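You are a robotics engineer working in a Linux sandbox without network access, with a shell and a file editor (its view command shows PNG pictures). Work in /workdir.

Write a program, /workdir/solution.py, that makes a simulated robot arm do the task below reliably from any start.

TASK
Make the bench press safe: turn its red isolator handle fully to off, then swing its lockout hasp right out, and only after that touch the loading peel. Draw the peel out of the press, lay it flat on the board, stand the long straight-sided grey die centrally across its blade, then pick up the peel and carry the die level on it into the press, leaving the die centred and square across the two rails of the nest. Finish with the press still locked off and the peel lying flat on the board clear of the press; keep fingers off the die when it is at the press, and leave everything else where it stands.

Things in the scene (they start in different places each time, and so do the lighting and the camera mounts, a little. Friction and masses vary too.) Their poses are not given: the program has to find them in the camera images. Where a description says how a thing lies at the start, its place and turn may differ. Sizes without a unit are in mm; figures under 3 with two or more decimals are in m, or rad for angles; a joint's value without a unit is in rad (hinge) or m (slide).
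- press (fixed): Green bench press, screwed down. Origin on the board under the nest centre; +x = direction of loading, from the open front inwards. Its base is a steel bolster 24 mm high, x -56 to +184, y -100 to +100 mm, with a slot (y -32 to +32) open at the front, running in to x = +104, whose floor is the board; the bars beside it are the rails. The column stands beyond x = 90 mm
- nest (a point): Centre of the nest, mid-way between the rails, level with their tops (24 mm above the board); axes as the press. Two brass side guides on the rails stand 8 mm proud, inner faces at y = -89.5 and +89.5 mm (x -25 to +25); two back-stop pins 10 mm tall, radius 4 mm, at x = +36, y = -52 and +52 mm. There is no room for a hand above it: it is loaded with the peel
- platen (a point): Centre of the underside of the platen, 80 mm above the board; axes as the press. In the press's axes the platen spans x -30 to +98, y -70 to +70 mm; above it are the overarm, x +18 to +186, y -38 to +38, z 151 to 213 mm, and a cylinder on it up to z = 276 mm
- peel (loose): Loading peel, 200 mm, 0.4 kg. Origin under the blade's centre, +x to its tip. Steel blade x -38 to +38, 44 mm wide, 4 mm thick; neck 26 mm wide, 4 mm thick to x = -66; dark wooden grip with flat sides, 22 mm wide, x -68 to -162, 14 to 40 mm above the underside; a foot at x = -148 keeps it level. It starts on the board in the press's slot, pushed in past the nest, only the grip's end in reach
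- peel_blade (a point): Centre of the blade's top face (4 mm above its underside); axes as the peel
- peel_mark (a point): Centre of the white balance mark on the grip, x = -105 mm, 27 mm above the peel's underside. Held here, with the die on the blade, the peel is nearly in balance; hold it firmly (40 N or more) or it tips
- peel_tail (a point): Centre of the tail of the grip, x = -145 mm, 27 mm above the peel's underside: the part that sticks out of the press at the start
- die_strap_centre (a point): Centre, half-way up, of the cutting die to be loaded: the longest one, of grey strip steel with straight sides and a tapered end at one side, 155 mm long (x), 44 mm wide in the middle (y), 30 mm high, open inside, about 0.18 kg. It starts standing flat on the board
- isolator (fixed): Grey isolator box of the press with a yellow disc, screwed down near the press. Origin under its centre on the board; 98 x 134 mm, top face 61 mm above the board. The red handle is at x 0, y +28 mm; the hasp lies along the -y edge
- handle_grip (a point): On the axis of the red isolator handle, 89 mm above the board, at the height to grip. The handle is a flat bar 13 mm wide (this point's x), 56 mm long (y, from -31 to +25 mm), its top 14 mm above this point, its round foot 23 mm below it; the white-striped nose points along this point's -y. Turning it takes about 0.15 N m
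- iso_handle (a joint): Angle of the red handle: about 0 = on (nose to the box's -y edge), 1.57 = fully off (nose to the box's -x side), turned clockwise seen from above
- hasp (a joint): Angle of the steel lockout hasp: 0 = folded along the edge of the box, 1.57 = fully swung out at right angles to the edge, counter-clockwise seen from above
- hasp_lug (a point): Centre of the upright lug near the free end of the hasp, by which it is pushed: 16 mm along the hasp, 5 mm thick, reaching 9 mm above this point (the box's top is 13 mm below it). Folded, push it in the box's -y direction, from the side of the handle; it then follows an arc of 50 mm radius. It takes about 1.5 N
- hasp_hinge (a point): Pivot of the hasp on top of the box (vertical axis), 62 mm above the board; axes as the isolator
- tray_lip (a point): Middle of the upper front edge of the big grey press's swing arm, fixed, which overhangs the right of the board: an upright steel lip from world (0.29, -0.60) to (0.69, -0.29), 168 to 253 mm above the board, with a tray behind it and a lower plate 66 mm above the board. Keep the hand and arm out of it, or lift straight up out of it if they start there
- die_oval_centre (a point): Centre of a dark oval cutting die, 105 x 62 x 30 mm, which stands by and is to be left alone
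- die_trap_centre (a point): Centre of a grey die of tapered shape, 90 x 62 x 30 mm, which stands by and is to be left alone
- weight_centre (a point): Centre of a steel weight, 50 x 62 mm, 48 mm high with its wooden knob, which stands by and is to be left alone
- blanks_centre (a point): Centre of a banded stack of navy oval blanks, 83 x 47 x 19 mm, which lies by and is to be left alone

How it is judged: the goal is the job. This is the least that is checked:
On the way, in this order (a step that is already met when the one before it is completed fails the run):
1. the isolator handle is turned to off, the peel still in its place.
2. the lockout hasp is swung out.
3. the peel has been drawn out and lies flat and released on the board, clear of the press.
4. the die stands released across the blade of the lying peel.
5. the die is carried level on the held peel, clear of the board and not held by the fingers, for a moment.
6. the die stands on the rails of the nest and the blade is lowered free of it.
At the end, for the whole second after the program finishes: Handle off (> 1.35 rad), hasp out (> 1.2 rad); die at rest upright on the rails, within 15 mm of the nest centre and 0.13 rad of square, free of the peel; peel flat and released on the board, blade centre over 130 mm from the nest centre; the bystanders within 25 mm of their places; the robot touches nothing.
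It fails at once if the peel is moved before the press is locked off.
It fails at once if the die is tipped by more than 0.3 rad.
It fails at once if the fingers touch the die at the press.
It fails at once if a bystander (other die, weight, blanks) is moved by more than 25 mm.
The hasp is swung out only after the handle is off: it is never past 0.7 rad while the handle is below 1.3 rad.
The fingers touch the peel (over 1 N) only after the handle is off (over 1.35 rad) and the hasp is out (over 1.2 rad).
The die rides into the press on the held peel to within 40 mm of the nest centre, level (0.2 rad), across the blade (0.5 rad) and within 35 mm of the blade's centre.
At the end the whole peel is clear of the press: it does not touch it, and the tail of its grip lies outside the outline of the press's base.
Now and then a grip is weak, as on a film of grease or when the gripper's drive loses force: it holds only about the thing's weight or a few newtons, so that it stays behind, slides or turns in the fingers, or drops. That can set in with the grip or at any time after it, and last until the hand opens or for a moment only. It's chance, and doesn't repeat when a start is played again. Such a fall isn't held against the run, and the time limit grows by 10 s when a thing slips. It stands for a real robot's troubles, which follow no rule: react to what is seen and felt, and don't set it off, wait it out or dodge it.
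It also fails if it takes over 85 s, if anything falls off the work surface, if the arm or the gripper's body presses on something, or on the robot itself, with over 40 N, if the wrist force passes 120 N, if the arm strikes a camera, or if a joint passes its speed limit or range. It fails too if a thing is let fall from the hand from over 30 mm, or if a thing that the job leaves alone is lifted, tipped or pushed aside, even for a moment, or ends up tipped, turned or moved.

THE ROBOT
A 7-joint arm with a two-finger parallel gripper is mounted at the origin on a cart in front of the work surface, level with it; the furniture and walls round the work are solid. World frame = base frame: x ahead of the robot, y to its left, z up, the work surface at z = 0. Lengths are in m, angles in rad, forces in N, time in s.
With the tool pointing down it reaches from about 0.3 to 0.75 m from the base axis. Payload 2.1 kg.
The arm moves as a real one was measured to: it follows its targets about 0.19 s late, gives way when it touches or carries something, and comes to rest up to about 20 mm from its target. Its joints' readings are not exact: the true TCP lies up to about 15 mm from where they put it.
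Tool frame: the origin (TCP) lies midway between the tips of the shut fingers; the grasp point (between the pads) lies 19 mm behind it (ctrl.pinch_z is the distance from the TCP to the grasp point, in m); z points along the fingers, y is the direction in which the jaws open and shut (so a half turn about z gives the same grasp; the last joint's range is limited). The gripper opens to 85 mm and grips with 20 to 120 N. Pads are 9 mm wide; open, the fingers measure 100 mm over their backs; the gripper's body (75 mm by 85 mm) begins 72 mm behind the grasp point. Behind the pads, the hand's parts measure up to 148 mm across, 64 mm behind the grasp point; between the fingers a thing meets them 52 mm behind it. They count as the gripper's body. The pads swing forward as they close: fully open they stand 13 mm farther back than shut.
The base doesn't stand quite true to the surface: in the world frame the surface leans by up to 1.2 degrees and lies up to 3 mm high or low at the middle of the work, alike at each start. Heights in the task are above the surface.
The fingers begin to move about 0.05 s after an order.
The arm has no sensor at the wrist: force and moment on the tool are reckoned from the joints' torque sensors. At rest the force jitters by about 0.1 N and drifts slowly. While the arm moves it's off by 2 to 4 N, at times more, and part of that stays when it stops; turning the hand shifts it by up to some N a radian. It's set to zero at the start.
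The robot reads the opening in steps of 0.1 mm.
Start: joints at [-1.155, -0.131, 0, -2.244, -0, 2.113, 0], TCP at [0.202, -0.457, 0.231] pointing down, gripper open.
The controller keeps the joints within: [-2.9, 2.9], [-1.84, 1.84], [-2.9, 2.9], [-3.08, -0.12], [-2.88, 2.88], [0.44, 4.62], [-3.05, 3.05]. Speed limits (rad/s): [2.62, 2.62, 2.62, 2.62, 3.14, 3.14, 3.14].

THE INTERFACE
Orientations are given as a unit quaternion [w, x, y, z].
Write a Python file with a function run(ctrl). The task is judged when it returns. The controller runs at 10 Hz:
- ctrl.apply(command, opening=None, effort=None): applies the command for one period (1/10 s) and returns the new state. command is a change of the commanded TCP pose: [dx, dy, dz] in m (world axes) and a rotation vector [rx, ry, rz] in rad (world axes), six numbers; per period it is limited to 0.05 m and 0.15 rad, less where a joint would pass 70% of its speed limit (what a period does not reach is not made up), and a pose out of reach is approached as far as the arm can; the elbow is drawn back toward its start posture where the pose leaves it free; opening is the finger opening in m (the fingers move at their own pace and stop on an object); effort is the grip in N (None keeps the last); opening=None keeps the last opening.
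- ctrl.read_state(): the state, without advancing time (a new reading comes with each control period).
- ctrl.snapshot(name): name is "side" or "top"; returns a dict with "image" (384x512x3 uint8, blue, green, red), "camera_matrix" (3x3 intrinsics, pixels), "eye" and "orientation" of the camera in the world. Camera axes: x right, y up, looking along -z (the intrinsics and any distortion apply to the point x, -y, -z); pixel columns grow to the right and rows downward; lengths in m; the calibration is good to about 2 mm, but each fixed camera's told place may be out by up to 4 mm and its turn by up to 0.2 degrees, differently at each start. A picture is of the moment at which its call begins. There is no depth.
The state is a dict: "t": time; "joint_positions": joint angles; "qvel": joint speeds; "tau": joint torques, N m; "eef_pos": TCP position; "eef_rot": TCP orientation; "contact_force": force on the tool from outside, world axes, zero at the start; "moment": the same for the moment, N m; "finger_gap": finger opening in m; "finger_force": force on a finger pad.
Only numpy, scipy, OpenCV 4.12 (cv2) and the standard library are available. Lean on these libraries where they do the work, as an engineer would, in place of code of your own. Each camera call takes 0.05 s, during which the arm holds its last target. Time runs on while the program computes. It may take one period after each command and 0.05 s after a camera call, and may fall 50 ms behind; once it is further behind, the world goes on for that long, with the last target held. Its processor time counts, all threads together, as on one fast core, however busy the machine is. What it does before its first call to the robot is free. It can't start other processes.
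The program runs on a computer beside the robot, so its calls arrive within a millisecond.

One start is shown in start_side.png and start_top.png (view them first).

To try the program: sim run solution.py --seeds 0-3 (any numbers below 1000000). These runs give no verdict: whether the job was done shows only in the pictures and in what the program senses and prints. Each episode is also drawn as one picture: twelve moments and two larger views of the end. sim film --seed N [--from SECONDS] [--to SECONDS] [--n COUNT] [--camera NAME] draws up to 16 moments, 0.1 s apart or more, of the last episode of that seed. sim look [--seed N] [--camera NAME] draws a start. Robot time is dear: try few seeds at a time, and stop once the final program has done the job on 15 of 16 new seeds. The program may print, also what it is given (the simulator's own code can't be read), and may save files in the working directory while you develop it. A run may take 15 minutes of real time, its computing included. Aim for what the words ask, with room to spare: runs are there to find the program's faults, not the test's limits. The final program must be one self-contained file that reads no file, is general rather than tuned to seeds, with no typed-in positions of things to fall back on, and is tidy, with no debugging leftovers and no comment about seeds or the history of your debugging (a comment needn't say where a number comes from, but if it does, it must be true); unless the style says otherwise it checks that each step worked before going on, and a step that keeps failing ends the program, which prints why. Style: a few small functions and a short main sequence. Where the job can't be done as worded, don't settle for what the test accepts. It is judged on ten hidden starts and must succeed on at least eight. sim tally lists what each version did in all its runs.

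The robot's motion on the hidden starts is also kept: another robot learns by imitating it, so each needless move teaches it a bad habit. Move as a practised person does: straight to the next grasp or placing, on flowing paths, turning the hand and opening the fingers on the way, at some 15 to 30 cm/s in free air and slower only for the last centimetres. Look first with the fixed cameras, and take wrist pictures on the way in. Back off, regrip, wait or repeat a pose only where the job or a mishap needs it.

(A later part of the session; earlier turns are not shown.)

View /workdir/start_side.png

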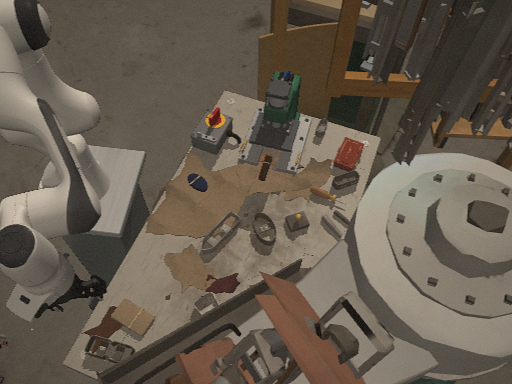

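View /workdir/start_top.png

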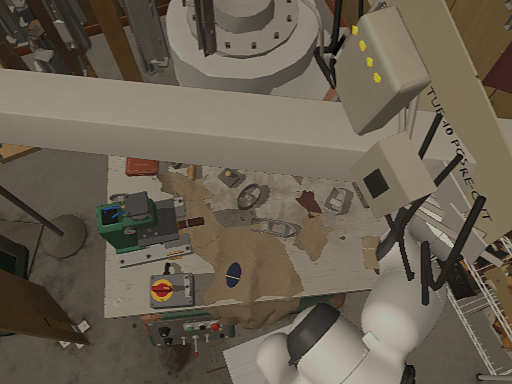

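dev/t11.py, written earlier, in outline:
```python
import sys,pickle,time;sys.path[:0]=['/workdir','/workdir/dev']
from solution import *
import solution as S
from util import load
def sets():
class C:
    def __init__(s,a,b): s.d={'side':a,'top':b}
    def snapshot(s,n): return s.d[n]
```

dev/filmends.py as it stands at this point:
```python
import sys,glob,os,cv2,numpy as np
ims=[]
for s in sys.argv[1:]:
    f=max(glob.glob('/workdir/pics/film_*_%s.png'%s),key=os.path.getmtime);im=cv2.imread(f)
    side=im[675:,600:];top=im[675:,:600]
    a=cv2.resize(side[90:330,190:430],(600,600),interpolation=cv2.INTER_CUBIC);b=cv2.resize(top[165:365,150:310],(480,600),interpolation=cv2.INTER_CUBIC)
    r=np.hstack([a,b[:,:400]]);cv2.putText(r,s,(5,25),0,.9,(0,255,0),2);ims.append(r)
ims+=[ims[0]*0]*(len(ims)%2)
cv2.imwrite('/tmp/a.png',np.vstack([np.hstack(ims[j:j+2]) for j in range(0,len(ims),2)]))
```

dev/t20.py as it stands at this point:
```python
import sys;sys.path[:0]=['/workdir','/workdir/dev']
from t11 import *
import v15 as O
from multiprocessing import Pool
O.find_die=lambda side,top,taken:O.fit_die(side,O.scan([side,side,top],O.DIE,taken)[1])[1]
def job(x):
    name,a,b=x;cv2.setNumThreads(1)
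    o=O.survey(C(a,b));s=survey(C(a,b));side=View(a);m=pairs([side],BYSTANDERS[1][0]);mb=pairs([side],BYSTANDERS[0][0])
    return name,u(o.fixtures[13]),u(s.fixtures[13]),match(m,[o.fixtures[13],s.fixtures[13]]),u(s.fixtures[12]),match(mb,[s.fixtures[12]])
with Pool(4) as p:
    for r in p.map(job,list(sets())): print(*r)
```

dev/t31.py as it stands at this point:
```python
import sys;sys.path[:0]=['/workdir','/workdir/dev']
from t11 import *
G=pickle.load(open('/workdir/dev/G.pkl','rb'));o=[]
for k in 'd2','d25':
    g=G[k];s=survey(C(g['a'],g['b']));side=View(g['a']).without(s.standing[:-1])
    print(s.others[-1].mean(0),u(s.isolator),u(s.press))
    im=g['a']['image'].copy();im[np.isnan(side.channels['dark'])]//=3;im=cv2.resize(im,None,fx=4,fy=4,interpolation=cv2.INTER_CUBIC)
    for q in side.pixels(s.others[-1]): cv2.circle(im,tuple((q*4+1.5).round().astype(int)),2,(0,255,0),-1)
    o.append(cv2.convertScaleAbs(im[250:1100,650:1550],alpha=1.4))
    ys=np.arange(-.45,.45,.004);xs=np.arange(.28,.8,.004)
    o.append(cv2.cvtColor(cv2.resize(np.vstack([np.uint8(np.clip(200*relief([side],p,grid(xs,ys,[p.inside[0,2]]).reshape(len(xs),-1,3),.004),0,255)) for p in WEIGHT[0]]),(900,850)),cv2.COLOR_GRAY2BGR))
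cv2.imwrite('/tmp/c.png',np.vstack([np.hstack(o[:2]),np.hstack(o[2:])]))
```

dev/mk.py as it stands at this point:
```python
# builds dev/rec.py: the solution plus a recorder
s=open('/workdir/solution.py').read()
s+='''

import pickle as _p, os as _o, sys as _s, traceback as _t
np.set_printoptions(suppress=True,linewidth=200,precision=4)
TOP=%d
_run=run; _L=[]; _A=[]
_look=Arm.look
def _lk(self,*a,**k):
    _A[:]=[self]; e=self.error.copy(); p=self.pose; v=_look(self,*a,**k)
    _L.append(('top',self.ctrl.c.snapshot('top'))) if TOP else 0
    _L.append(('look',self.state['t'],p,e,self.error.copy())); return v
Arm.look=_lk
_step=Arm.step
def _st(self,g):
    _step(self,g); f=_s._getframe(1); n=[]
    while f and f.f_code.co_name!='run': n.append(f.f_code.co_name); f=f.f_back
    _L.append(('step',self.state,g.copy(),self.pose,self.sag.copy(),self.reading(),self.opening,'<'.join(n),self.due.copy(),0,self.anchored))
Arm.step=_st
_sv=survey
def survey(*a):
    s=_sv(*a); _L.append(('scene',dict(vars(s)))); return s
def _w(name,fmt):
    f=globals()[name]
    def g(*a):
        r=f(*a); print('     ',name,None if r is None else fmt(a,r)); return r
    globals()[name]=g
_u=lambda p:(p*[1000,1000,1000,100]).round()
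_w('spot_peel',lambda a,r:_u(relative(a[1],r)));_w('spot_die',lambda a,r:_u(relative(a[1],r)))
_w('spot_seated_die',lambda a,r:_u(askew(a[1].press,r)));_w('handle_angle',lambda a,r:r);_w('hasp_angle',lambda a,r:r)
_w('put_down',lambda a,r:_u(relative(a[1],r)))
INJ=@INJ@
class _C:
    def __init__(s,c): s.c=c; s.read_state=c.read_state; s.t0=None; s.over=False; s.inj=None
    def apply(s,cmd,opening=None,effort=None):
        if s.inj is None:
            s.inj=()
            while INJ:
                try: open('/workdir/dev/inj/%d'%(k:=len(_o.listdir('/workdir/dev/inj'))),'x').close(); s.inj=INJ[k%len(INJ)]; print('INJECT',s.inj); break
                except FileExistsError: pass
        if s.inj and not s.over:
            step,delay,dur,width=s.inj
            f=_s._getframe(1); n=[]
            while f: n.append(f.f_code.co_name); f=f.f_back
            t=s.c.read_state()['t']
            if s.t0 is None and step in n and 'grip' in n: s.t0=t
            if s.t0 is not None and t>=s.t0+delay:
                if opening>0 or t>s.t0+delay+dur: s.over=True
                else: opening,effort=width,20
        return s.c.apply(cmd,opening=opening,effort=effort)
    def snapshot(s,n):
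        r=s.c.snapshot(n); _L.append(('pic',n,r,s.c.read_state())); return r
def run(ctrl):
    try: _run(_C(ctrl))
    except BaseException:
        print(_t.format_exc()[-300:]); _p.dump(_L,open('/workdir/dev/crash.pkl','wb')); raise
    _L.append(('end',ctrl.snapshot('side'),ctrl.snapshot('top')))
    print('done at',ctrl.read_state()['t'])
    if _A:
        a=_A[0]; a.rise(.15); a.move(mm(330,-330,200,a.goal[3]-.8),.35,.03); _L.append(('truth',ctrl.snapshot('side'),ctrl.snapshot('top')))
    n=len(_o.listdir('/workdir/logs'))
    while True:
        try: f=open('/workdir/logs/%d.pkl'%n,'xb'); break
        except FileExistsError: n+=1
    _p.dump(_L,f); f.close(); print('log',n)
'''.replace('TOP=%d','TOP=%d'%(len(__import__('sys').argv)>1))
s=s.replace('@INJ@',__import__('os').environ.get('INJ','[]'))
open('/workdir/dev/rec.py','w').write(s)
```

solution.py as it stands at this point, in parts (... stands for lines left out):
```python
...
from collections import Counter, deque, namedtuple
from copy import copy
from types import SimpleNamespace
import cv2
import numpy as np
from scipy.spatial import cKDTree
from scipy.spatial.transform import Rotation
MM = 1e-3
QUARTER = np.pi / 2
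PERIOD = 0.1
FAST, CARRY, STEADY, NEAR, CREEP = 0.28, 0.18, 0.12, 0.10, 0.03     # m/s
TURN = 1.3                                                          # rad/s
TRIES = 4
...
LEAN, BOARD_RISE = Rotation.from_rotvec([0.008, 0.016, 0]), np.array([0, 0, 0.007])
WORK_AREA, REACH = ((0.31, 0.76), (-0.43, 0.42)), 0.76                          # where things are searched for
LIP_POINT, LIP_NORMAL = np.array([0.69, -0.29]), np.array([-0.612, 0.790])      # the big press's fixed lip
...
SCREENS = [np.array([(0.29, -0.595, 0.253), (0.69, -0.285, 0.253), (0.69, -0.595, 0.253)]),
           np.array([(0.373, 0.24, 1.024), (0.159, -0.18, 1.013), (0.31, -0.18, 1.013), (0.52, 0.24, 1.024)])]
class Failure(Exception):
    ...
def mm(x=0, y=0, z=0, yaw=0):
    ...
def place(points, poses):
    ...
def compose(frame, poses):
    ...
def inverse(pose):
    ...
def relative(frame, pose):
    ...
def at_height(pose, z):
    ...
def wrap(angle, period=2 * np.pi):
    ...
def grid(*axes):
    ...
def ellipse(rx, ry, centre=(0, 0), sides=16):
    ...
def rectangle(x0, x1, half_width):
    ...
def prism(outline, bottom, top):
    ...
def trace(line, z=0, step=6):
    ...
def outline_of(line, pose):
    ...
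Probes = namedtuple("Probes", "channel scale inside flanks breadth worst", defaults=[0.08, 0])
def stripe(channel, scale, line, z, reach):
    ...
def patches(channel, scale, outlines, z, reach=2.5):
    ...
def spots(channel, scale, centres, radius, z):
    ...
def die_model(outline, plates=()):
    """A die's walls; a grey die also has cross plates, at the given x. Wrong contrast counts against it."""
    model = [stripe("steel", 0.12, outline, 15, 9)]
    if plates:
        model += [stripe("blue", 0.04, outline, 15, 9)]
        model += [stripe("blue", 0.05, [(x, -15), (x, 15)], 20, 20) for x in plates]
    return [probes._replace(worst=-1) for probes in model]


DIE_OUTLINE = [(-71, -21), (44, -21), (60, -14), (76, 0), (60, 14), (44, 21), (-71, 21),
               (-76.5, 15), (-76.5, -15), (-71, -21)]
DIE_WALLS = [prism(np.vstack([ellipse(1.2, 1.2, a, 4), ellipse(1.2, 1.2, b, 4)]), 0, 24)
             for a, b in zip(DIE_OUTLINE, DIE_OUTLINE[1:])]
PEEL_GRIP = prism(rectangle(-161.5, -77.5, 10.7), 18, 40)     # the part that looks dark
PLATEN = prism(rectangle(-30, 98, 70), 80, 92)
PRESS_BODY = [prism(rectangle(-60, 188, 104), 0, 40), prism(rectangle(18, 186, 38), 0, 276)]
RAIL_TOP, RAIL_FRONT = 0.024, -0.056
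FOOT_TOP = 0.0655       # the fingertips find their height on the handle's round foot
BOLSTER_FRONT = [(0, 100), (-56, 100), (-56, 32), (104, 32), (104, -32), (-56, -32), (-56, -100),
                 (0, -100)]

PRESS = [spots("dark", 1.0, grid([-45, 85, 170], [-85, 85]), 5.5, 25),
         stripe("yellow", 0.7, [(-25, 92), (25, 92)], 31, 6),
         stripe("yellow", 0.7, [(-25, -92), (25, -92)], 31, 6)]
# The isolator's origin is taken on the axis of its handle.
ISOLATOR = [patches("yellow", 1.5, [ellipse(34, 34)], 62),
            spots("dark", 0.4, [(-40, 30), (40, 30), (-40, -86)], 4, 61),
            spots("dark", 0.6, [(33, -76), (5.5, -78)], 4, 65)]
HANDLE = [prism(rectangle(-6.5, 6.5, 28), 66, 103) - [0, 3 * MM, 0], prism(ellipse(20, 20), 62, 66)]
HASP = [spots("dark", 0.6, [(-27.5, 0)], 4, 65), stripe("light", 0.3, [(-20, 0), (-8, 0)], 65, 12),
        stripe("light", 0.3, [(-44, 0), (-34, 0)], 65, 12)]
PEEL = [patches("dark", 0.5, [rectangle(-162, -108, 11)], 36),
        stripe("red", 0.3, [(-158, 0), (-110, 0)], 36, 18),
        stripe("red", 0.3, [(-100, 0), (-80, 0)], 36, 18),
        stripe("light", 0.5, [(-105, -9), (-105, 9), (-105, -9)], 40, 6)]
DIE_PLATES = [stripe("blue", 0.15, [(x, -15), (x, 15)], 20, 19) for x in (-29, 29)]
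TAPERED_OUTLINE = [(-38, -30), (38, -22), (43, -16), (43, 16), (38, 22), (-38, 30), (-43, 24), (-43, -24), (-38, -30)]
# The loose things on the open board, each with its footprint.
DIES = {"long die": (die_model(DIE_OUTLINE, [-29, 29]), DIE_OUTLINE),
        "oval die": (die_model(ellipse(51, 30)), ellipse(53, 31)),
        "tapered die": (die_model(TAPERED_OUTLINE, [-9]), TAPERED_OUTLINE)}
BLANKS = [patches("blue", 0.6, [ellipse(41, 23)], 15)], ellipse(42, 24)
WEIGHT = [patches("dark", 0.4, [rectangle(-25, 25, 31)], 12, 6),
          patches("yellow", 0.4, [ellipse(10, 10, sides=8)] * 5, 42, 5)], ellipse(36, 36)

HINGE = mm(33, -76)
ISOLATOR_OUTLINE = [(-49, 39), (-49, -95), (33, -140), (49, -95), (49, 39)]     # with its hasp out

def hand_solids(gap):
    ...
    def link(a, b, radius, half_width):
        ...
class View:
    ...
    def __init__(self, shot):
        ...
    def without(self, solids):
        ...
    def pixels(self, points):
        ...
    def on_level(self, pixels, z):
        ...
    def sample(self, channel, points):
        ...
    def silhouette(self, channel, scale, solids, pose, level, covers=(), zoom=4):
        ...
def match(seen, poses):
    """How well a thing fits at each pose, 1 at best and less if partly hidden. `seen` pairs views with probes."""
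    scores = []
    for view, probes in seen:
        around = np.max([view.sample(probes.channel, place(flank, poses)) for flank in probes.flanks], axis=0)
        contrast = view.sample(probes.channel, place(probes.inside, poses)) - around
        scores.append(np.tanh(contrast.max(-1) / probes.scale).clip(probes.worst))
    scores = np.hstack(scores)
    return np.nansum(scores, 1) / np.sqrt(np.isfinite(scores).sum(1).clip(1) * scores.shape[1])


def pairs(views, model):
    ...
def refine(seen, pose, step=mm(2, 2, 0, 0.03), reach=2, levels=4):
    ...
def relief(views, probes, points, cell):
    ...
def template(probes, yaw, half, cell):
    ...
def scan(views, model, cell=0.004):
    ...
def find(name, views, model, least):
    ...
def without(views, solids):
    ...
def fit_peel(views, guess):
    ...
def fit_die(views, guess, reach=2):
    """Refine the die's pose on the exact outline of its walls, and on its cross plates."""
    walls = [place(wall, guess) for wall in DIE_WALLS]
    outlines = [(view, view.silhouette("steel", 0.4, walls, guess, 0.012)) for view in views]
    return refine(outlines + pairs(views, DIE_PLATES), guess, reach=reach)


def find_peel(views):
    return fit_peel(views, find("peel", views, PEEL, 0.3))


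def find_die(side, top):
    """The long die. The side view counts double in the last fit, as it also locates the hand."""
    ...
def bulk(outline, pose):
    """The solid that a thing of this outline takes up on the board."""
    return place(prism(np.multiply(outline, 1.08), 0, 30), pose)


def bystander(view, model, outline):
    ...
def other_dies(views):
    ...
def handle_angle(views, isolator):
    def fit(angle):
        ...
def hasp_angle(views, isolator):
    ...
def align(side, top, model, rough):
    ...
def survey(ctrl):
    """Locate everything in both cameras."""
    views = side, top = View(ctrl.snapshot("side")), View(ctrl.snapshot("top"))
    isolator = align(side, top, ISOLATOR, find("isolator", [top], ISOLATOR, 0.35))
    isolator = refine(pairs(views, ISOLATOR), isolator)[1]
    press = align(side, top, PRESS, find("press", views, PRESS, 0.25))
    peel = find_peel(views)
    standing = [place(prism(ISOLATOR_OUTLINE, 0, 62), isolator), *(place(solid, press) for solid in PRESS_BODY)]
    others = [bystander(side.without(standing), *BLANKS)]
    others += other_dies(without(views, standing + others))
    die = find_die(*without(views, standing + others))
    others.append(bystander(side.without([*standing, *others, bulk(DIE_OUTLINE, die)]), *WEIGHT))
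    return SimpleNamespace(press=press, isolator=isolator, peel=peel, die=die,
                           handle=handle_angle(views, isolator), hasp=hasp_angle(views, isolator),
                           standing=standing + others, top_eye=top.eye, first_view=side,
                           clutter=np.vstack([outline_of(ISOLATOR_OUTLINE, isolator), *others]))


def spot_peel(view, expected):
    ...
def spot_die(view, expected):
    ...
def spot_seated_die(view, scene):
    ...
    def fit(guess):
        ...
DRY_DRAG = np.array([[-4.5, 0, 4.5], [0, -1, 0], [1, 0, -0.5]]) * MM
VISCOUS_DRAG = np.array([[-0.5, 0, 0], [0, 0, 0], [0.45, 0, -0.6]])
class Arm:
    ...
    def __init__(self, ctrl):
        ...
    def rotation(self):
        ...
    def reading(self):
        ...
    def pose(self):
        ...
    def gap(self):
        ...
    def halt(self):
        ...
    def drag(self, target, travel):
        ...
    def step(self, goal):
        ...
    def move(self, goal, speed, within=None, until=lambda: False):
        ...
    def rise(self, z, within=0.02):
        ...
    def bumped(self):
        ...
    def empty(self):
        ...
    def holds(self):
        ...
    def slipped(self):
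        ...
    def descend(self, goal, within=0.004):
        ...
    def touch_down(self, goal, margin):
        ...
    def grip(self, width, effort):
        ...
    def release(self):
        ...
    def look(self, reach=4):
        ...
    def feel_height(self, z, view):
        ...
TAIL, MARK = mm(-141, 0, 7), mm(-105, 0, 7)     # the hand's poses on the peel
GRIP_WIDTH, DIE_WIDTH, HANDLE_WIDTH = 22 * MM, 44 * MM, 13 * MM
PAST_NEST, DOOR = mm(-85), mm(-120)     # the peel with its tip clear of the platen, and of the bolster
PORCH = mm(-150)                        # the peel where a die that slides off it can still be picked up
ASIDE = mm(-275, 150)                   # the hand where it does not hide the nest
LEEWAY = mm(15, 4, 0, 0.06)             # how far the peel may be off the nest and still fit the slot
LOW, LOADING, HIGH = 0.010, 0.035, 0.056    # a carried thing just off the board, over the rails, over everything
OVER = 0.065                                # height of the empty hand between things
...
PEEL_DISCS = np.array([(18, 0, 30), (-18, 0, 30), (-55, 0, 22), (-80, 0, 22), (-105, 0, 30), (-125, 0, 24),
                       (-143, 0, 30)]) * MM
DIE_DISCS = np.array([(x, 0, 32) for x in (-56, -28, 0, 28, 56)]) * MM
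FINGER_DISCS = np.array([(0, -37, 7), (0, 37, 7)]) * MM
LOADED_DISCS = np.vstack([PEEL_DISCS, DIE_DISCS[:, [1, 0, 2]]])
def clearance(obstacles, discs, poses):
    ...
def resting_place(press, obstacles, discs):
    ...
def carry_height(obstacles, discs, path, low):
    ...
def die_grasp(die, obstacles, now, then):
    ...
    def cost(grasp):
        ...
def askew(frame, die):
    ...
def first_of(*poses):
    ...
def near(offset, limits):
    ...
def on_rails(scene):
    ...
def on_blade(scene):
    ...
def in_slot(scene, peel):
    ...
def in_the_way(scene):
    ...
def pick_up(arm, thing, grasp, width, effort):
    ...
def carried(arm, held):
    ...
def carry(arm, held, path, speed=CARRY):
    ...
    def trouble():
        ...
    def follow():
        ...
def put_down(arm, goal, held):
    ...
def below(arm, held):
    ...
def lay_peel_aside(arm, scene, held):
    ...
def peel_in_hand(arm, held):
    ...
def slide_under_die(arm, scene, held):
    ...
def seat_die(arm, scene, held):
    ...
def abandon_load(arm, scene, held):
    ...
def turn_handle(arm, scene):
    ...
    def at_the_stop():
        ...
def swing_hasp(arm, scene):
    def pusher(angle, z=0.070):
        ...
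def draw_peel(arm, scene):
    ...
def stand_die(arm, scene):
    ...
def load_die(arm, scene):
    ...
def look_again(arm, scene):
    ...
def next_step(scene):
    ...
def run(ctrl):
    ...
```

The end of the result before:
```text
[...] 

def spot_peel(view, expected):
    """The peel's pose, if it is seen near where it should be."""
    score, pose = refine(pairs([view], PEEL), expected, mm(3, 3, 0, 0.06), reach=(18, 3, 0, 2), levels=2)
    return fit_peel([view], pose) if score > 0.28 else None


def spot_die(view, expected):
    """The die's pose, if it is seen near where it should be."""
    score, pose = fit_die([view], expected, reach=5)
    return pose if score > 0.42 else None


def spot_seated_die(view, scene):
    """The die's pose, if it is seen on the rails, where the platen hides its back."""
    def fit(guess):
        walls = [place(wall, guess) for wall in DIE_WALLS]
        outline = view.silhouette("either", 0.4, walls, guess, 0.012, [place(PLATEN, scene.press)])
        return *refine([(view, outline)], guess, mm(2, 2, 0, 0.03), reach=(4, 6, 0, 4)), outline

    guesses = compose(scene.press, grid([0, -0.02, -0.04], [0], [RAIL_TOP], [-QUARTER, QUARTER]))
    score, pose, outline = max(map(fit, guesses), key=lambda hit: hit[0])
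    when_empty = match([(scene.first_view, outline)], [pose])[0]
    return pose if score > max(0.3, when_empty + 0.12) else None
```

```bash
cd /workdir && python3 - <<'E'
s=open('solution.py').read()
def rep(a,b):
    global s
    assert s.count(a)==1,a
    s=s.replace(a,b)
rep('''    """The solid that a thing of this outline takes up on the board."""
    return place(prism(np.multiply(outline, 1.08), 0, 30), pose)
''','''    """Points round the space that a thing of this outline takes up on the board, with a margin."""
    footprint = outline_of(np.multiply(outline, 1.08), pose)
    return np.vstack([footprint, footprint + [0, 0, 0.03]])
''')
rep('''"oval die": (die_model(ellipse(51, 30)), ellipse(53, 31))''','''"oval die": (die_model(ellipse(51, 30)), ellipse(52, 31))''')
rep('15)], ellipse(42, 24)','15)], ellipse(41, 23)')
rep("""def find_peel(views):""","""def find_peel(views):""")
open('solution.py','w').write(s)
E
cat > dev/t33.py <<'E'
import sys,glob;sys.path[:0]=['/workdir','/workdir/dev']
from t11 import *
import v15 as O
from multiprocessing import Pool
G=pickle.load(open('/workdir/dev/G.pkl','rb'))
O.find_die=lambda side,top,taken:O.fit_die(side,O.scan([side,side,top],O.DIE,taken)[1])[1]
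def job(k):
    cv2.setNumThreads(1);g=G[k];s=survey(C(g['a'],g['b']));o=O.survey(C(g['a'],g['b']));d=lambda p,q:1e3*np.linalg.norm(p[:2]-q[:2])
    r=resting_place(s.press,in_the_way(s),LOADED_DISCS);r0=O.resting_place(o.press,O.in_the_way(o),LOADED_DISCS)
    return [d(s.die,g['die']),d(s.standing[-1].mean(0),o.fixtures[13]),d(r,r0),-1e3*clearance(in_the_way(s),LOADED_DISCS,r),np.isnan(s.first_view.channels['dark'][:200]).sum()]
def job2(n):
    cv2.setNumThreads(1);P=[e for e in pickle.load(open(n,'rb')) if e[0]=='pic'];out=[]
    eye=P[1][2]['eye'];L=[i for i in range(2,len(P)) if np.allclose(P[i][2]['eye'],eye)]
    if not L: return out
    s=survey(C(P[0][2],P[1][2]));o=O.survey(C(P[0][2],P[1][2]))
    for i in L:
        vs=side,top=View(P[i-1][2]),View(P[i][2]);top.eye=s.top_eye;a,b=O.View(P[i-1][2]),O.View(P[i][2]);b.eye=o.top_eye
        sc,p=scan(without(vs,s.standing),DIES['long die'][0]);so,po=O.scan([a,a,b],O.DIE,o.fixtures)
        out.append('%s %d new %.2f %s old %.2f %s seated %s peel %s %s'%(n[-6:],i,sc,u(p),so,u(po),spot_seated_die(side,s) is not None,u(scan(vs,PEEL)[1]),u(O.scan([a,b],O.PEEL)[1])))
    return out
with Pool(4) as p:
    A=np.array(p.map(job,list(G)));print(np.sort(A,0)[[-1,-2,-3,-8,-40]])
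    for r in p.map(job2,['/workdir/logs/%d.pkl'%n for n in range(15,31)]):
        for x in r: print(x)
E
OMP_NUM_THREADS=1 python3 dev/t33.py
```

```text
[[  3.7  236.08  19.35  -6.53   0.  ]
 [  1.98   4.02  14.4  -17.71   0.  ]
 [  1.25   3.43  10.85 -18.33   0.  ]
 [  0.95   2.76  10.38 -20.28   0.  ]
 [  0.32   1.26   0.41 -22.94   0.  ]]
17.pkl 14 new 0.67 [623.  99. 283.] old 0.73 [621.  99. 284.] seated False peel [585.  36. 114.] [579.  39. 117.]
18.pkl 12 new 0.57 [581.  67. 302.] old 0.59 [582.  67. 302.] seated False peel [576.  69. 143.] [576.  69. 143.]
19.pkl 10 new 0.21 [383. 282.   1.] old 0.30 [ 381. -403.   69.] seated False peel [535.  91. 152.] [536.  90. 152.]
20.pkl 15 new 0.36 [609. 130.  -8.] old 0.28 [ 470.  207. -148.] seated False peel [599. 173. 152.] [599. 173. 153.]
21.pkl 16 new 0.12 [ 488.  200. -156.] old 0.23 [ 471. -415.   71.] seated True peel [573.  57. 147.] [577.  57. 143.]
23.pkl 18 new 0.09 [473. 181. 136.] old 0.28 [480. 182. 119.] seated False peel [593.  32. 149.] [593.  32. 149.]
26.pkl 13 new 0.44 [605. 126.  -5.] old 0.35 [604. 125.  -6.] seated False peel [593. 118. 156.] [597. 118. 153.]
27.pkl 13 new 0.45 [ 615.  109. -309.] old 0.51 [ 613.  110. -312.] seated False peel [609. 101. 157.] [608. 101. 158.]
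28.pkl 12 new 0.55 [579.  56. 304.] old 0.53 [578.  57. 305.] seated False peel [561.  27. 152.] [562.  27. 151.]
29.pkl 13 new 0.13 [ 489.  226. -172.] old 0.36 [ 453.  222. -170.] seated True peel [578. 227. 147.] [577. 227. 147.]
30.pkl 8 new 0.59 [ 478. -155.  252.] old 0.54 [ 478. -156.  253.] seated False peel [579.  53. 113.] [579.  53. 113.]
30.pkl 15 new 0.43 [615. 129. 304.] old 0.42 [613. 130. 301.] seated False peel [596. 127. 149.] [596. 127. 148.]
30.pkl 19 new 0.56 [576.  51. 279.] old 0.54 [575.  52. 277.] seated False peel [560.  53. 123.] [560.  53. 123.]
```

```bash
cd /workdir && sed -i 's/prism(ISOLATOR_OUTLINE, 0, 62)/prism(ISOLATOR_OUTLINE, 0, 105)/; s/^# The loose things on the open board, each with its footprint./# The dies and the other loose things on the open board, each with its footprint./' solution.py && sed -i 's/u(scan(vs,PEEL)\[1\]),u(O.scan(\[a,b\],O.PEEL)\[1\])/u(find_peel(vs)),u(O.find_peel([a,b]))/' dev/t33.py && OMP_NUM_THREADS=1 python3 dev/t33.py; awk 'length>120' solution.py; sim run solution.py --seeds 500,501 2>&1
```

```text
[[534.49 236.08  19.35  -6.53   0.  ]
 [  3.7    4.02  14.4  -17.71   0.  ]
 [  1.98   3.43  10.85 -18.33   0.  ]
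 [  1.01   2.76  10.38 -20.28   0.  ]
 [  0.32   1.26   0.41 -22.94   0.  ]]
17.pkl 14 new 0.67 [623.  99. 283.] old 0.73 [621.  99. 284.] seated False peel [585.  36. 113.] [586.  36. 113.]
18.pkl 12 new 0.57 [581.  67. 302.] old 0.59 [582.  67. 302.] seated False peel [578.  69. 142.] [578.  69. 141.]
19.pkl 10 new 0.21 [384. 291. -11.] old 0.30 [ 381. -403.   69.] seated False peel [537.  90. 150.] [538.  90. 150.]
20.pkl 15 new 0.36 [609. 130.  -8.] old 0.28 [ 470.  207. -148.] seated False peel [601. 172. 151.] [602. 172. 150.]
21.pkl 16 new 0.13 [488. 227. 160.] old 0.23 [ 471. -415.   71.] seated True peel [579.  56. 142.] [579.  56. 142.]
23.pkl 18 new 0.15 [309. 246. 130.] old 0.28 [480. 182. 119.] seated False peel [596.  31. 146.] [596.  31. 146.]
26.pkl 13 new 0.44 [605. 126.  -5.] old 0.35 [604. 125.  -6.] seated False peel [597. 117. 153.] [597. 117. 153.]
27.pkl 13 new 0.45 [ 615.  109. -309.] old 0.51 [ 613.  110. -312.] seated False peel [609. 100. 157.] [609. 100. 156.]
28.pkl 12 new 0.55 [579.  56. 304.] old 0.53 [578.  57. 305.] seated False peel [567.  26. 148.] [568.  26. 148.]
29.pkl 13 new 0.13 [ 489.  226. -172.] old 0.36 [ 453.  222. -170.] seated True peel [578. 226. 146.] [579. 226. 145.]
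30.pkl 8 new 0.59 [ 478. -155.  252.] old 0.54 [ 478. -156.  253.] seated False peel [585.  50. 109.] [584.  50. 110.]
30.pkl 15 new 0.43 [615. 129. 304.] old 0.42 [613. 130. 301.] seated False peel [598. 127. 146.] [599. 126. 146.]
30.pkl 19 new 0.56 [576.  51. 279.] old 0.54 [575.  52. 277.] seated False peel [561.  53. 122.] [561.  52. 122.]
seed 500: ran (41.69 s, 2.04 s of it while the program computed)
  peaks (forces smoothed over 0.04 s; joint_speed as a share of its limit): {'wrist_N': 11.96, 'joint_speed': 0.45}
  printed:
      2.0 s  turn_handle
     10.4 s  swing_hasp
     15.5 s  draw_peel
     20.6 s  stand_die
     28.8 s  load_die
    done: the die is seen 2 mm off centre and 0.02 rad off square
seed 501: ran (40.79 s, 1.94 s of it while the program computed)
  peaks (forces smoothed over 0.04 s; joint_speed as a share of its limit): {'wrist_N': 12.56, 'joint_speed': 0.46}
  printed:
      2.0 s  turn_handle
     10.3 s  swing_hasp
     15.4 s  draw_peel
     20.4 s  stand_die
     28.5 s  load_die
    done: the die is seen 6 mm off centre and 0.02 rad off square
seed 500 drawn, picture: /workdir/pics/film_129_500.png
seed 501 drawn, picture: /workdir/pics/film_129_501.png
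2 run
```

```bash
cd /workdir && python3 - <<'E'
s=open('solution.py').read()
a='''    scores = np.hstack(scores)
    return np.nansum(scores, 1) / np.sqrt(np.isfinite(scores).sum(1).clip(1) * scores.shape[1])
'''
b='''    scores = np.hstack(scores)
    return np.nan_to_num(scores).mean(1) / np.sqrt(np.isfinite(scores).mean(1).clip(0.25))
'''
assert a in s
open('solution.py','w').write(s.replace(a,b))
E
OMP_NUM_THREADS=1 python3 dev/t33.py; OMP_NUM_THREADS=1 python3 dev/t29.py | cut -c1-220; python3 dev/filmends.py 500 501 502 503 413 427
```

View /tmp/a.png

```text
[[  3.7  236.08  19.35  -6.53   0.  ]
 [  1.98   4.02  14.4  -17.71   0.  ]
 [  1.25   3.43  10.85 -18.33   0.  ]
 [  0.95   2.76  10.38 -20.28   0.  ]
 [  0.32   1.26   0.41 -22.94   0.  ]]
17.pkl 14 new 0.67 [623.  99. 283.] old 0.73 [621.  99. 284.] seated False peel [585.  36. 113.] [586.  36. 113.]
18.pkl 12 new 0.57 [581.  67. 302.] old 0.59 [582.  67. 302.] seated False peel [578.  69. 142.] [578.  69. 141.]
19.pkl 10 new 0.16 [384. 291. -11.] old 0.30 [ 381. -403.   69.] seated False peel [537.  90. 150.] [538.  90. 150.]
20.pkl 15 new 0.36 [609. 130.  -8.] old 0.28 [ 470.  207. -148.] seated False peel [601. 172. 151.] [602. 172. 150.]
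21.pkl 16 new 0.09 [488. 232. 152.] old 0.23 [ 471. -415.   71.] seated True peel [579.  56. 142.] [579.  56. 142.]
23.pkl 18 new 0.15 [309. 246. 130.] old 0.28 [480. 182. 119.] seated False peel [596.  31. 146.] [596.  31. 146.]
26.pkl 13 new 0.44 [605. 126.  -5.] old 0.35 [604. 125.  -6.] seated False peel [597. 117. 153.] [597. 117. 153.]
27.pkl 13 new 0.45 [ 615.  109. -309.] old 0.51 [ 613.  110. -312.] seated False peel [609. 100. 157.] [609. 100. 156.]
28.pkl 12 new 0.55 [579.  56. 304.] old 0.53 [578.  57. 305.] seated False peel [567.  26. 148.] [568.  26. 148.]
29.pkl 13 new 0.10 [ 581.  118. -319.] old 0.36 [ 453.  222. -170.] seated True peel [578. 226. 146.] [579. 226. 145.]
30.pkl 8 new 0.59 [ 478. -155.  252.] old 0.54 [ 478. -156.  253.] seated False peel [585.  50. 109.] [584.  50. 110.]
30.pkl 15 new 0.43 [615. 129. 304.] old 0.42 [613. 130. 301.] seated False peel [598. 127. 146.] [599. 126. 146.]
30.pkl 19 new 0.56 [576.  51. 279.] old 0.54 [575.  52. 277.] seated False peel [561.  53. 122.] [561.  52. 122.]
multiprocessing.pool.RemoteTraceback: 
"""
Traceback (most recent call last):
  File "/workdir/dev/t29.py", line 25, in job
    cen=[(o.max(0)+o.min(0))/2 for o in (s.others[1:-1]*2)[:2]+[s.others[0],s.others[-1]]]
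                                         ^^^^^^^^
AttributeError: 'types.SimpleNamespace' object has no attribute 'others'
"""

The above exception was the direct cause of the following exception:

Traceback (most recent call last):
  File "/workdir/dev/t29.py", line 31, in <module>
    with Pool(4) as p: R=p.map(job,[(k,s) for s in(0,1) for k in G if not(s and k[1:] in('72','73','41','55','69'))],1)
                         ~~~~~^^^^^^^^^^^^^^^^^^^^^^^^^^^^^^^^^^^^^^^^^^^^^^^^^^^^^^^^^^^^^^^^^^^^^^^^^^^^^^^^^^^^^^^^^
AttributeError: 'types.SimpleNamespace' object has no attribute 'others'
```

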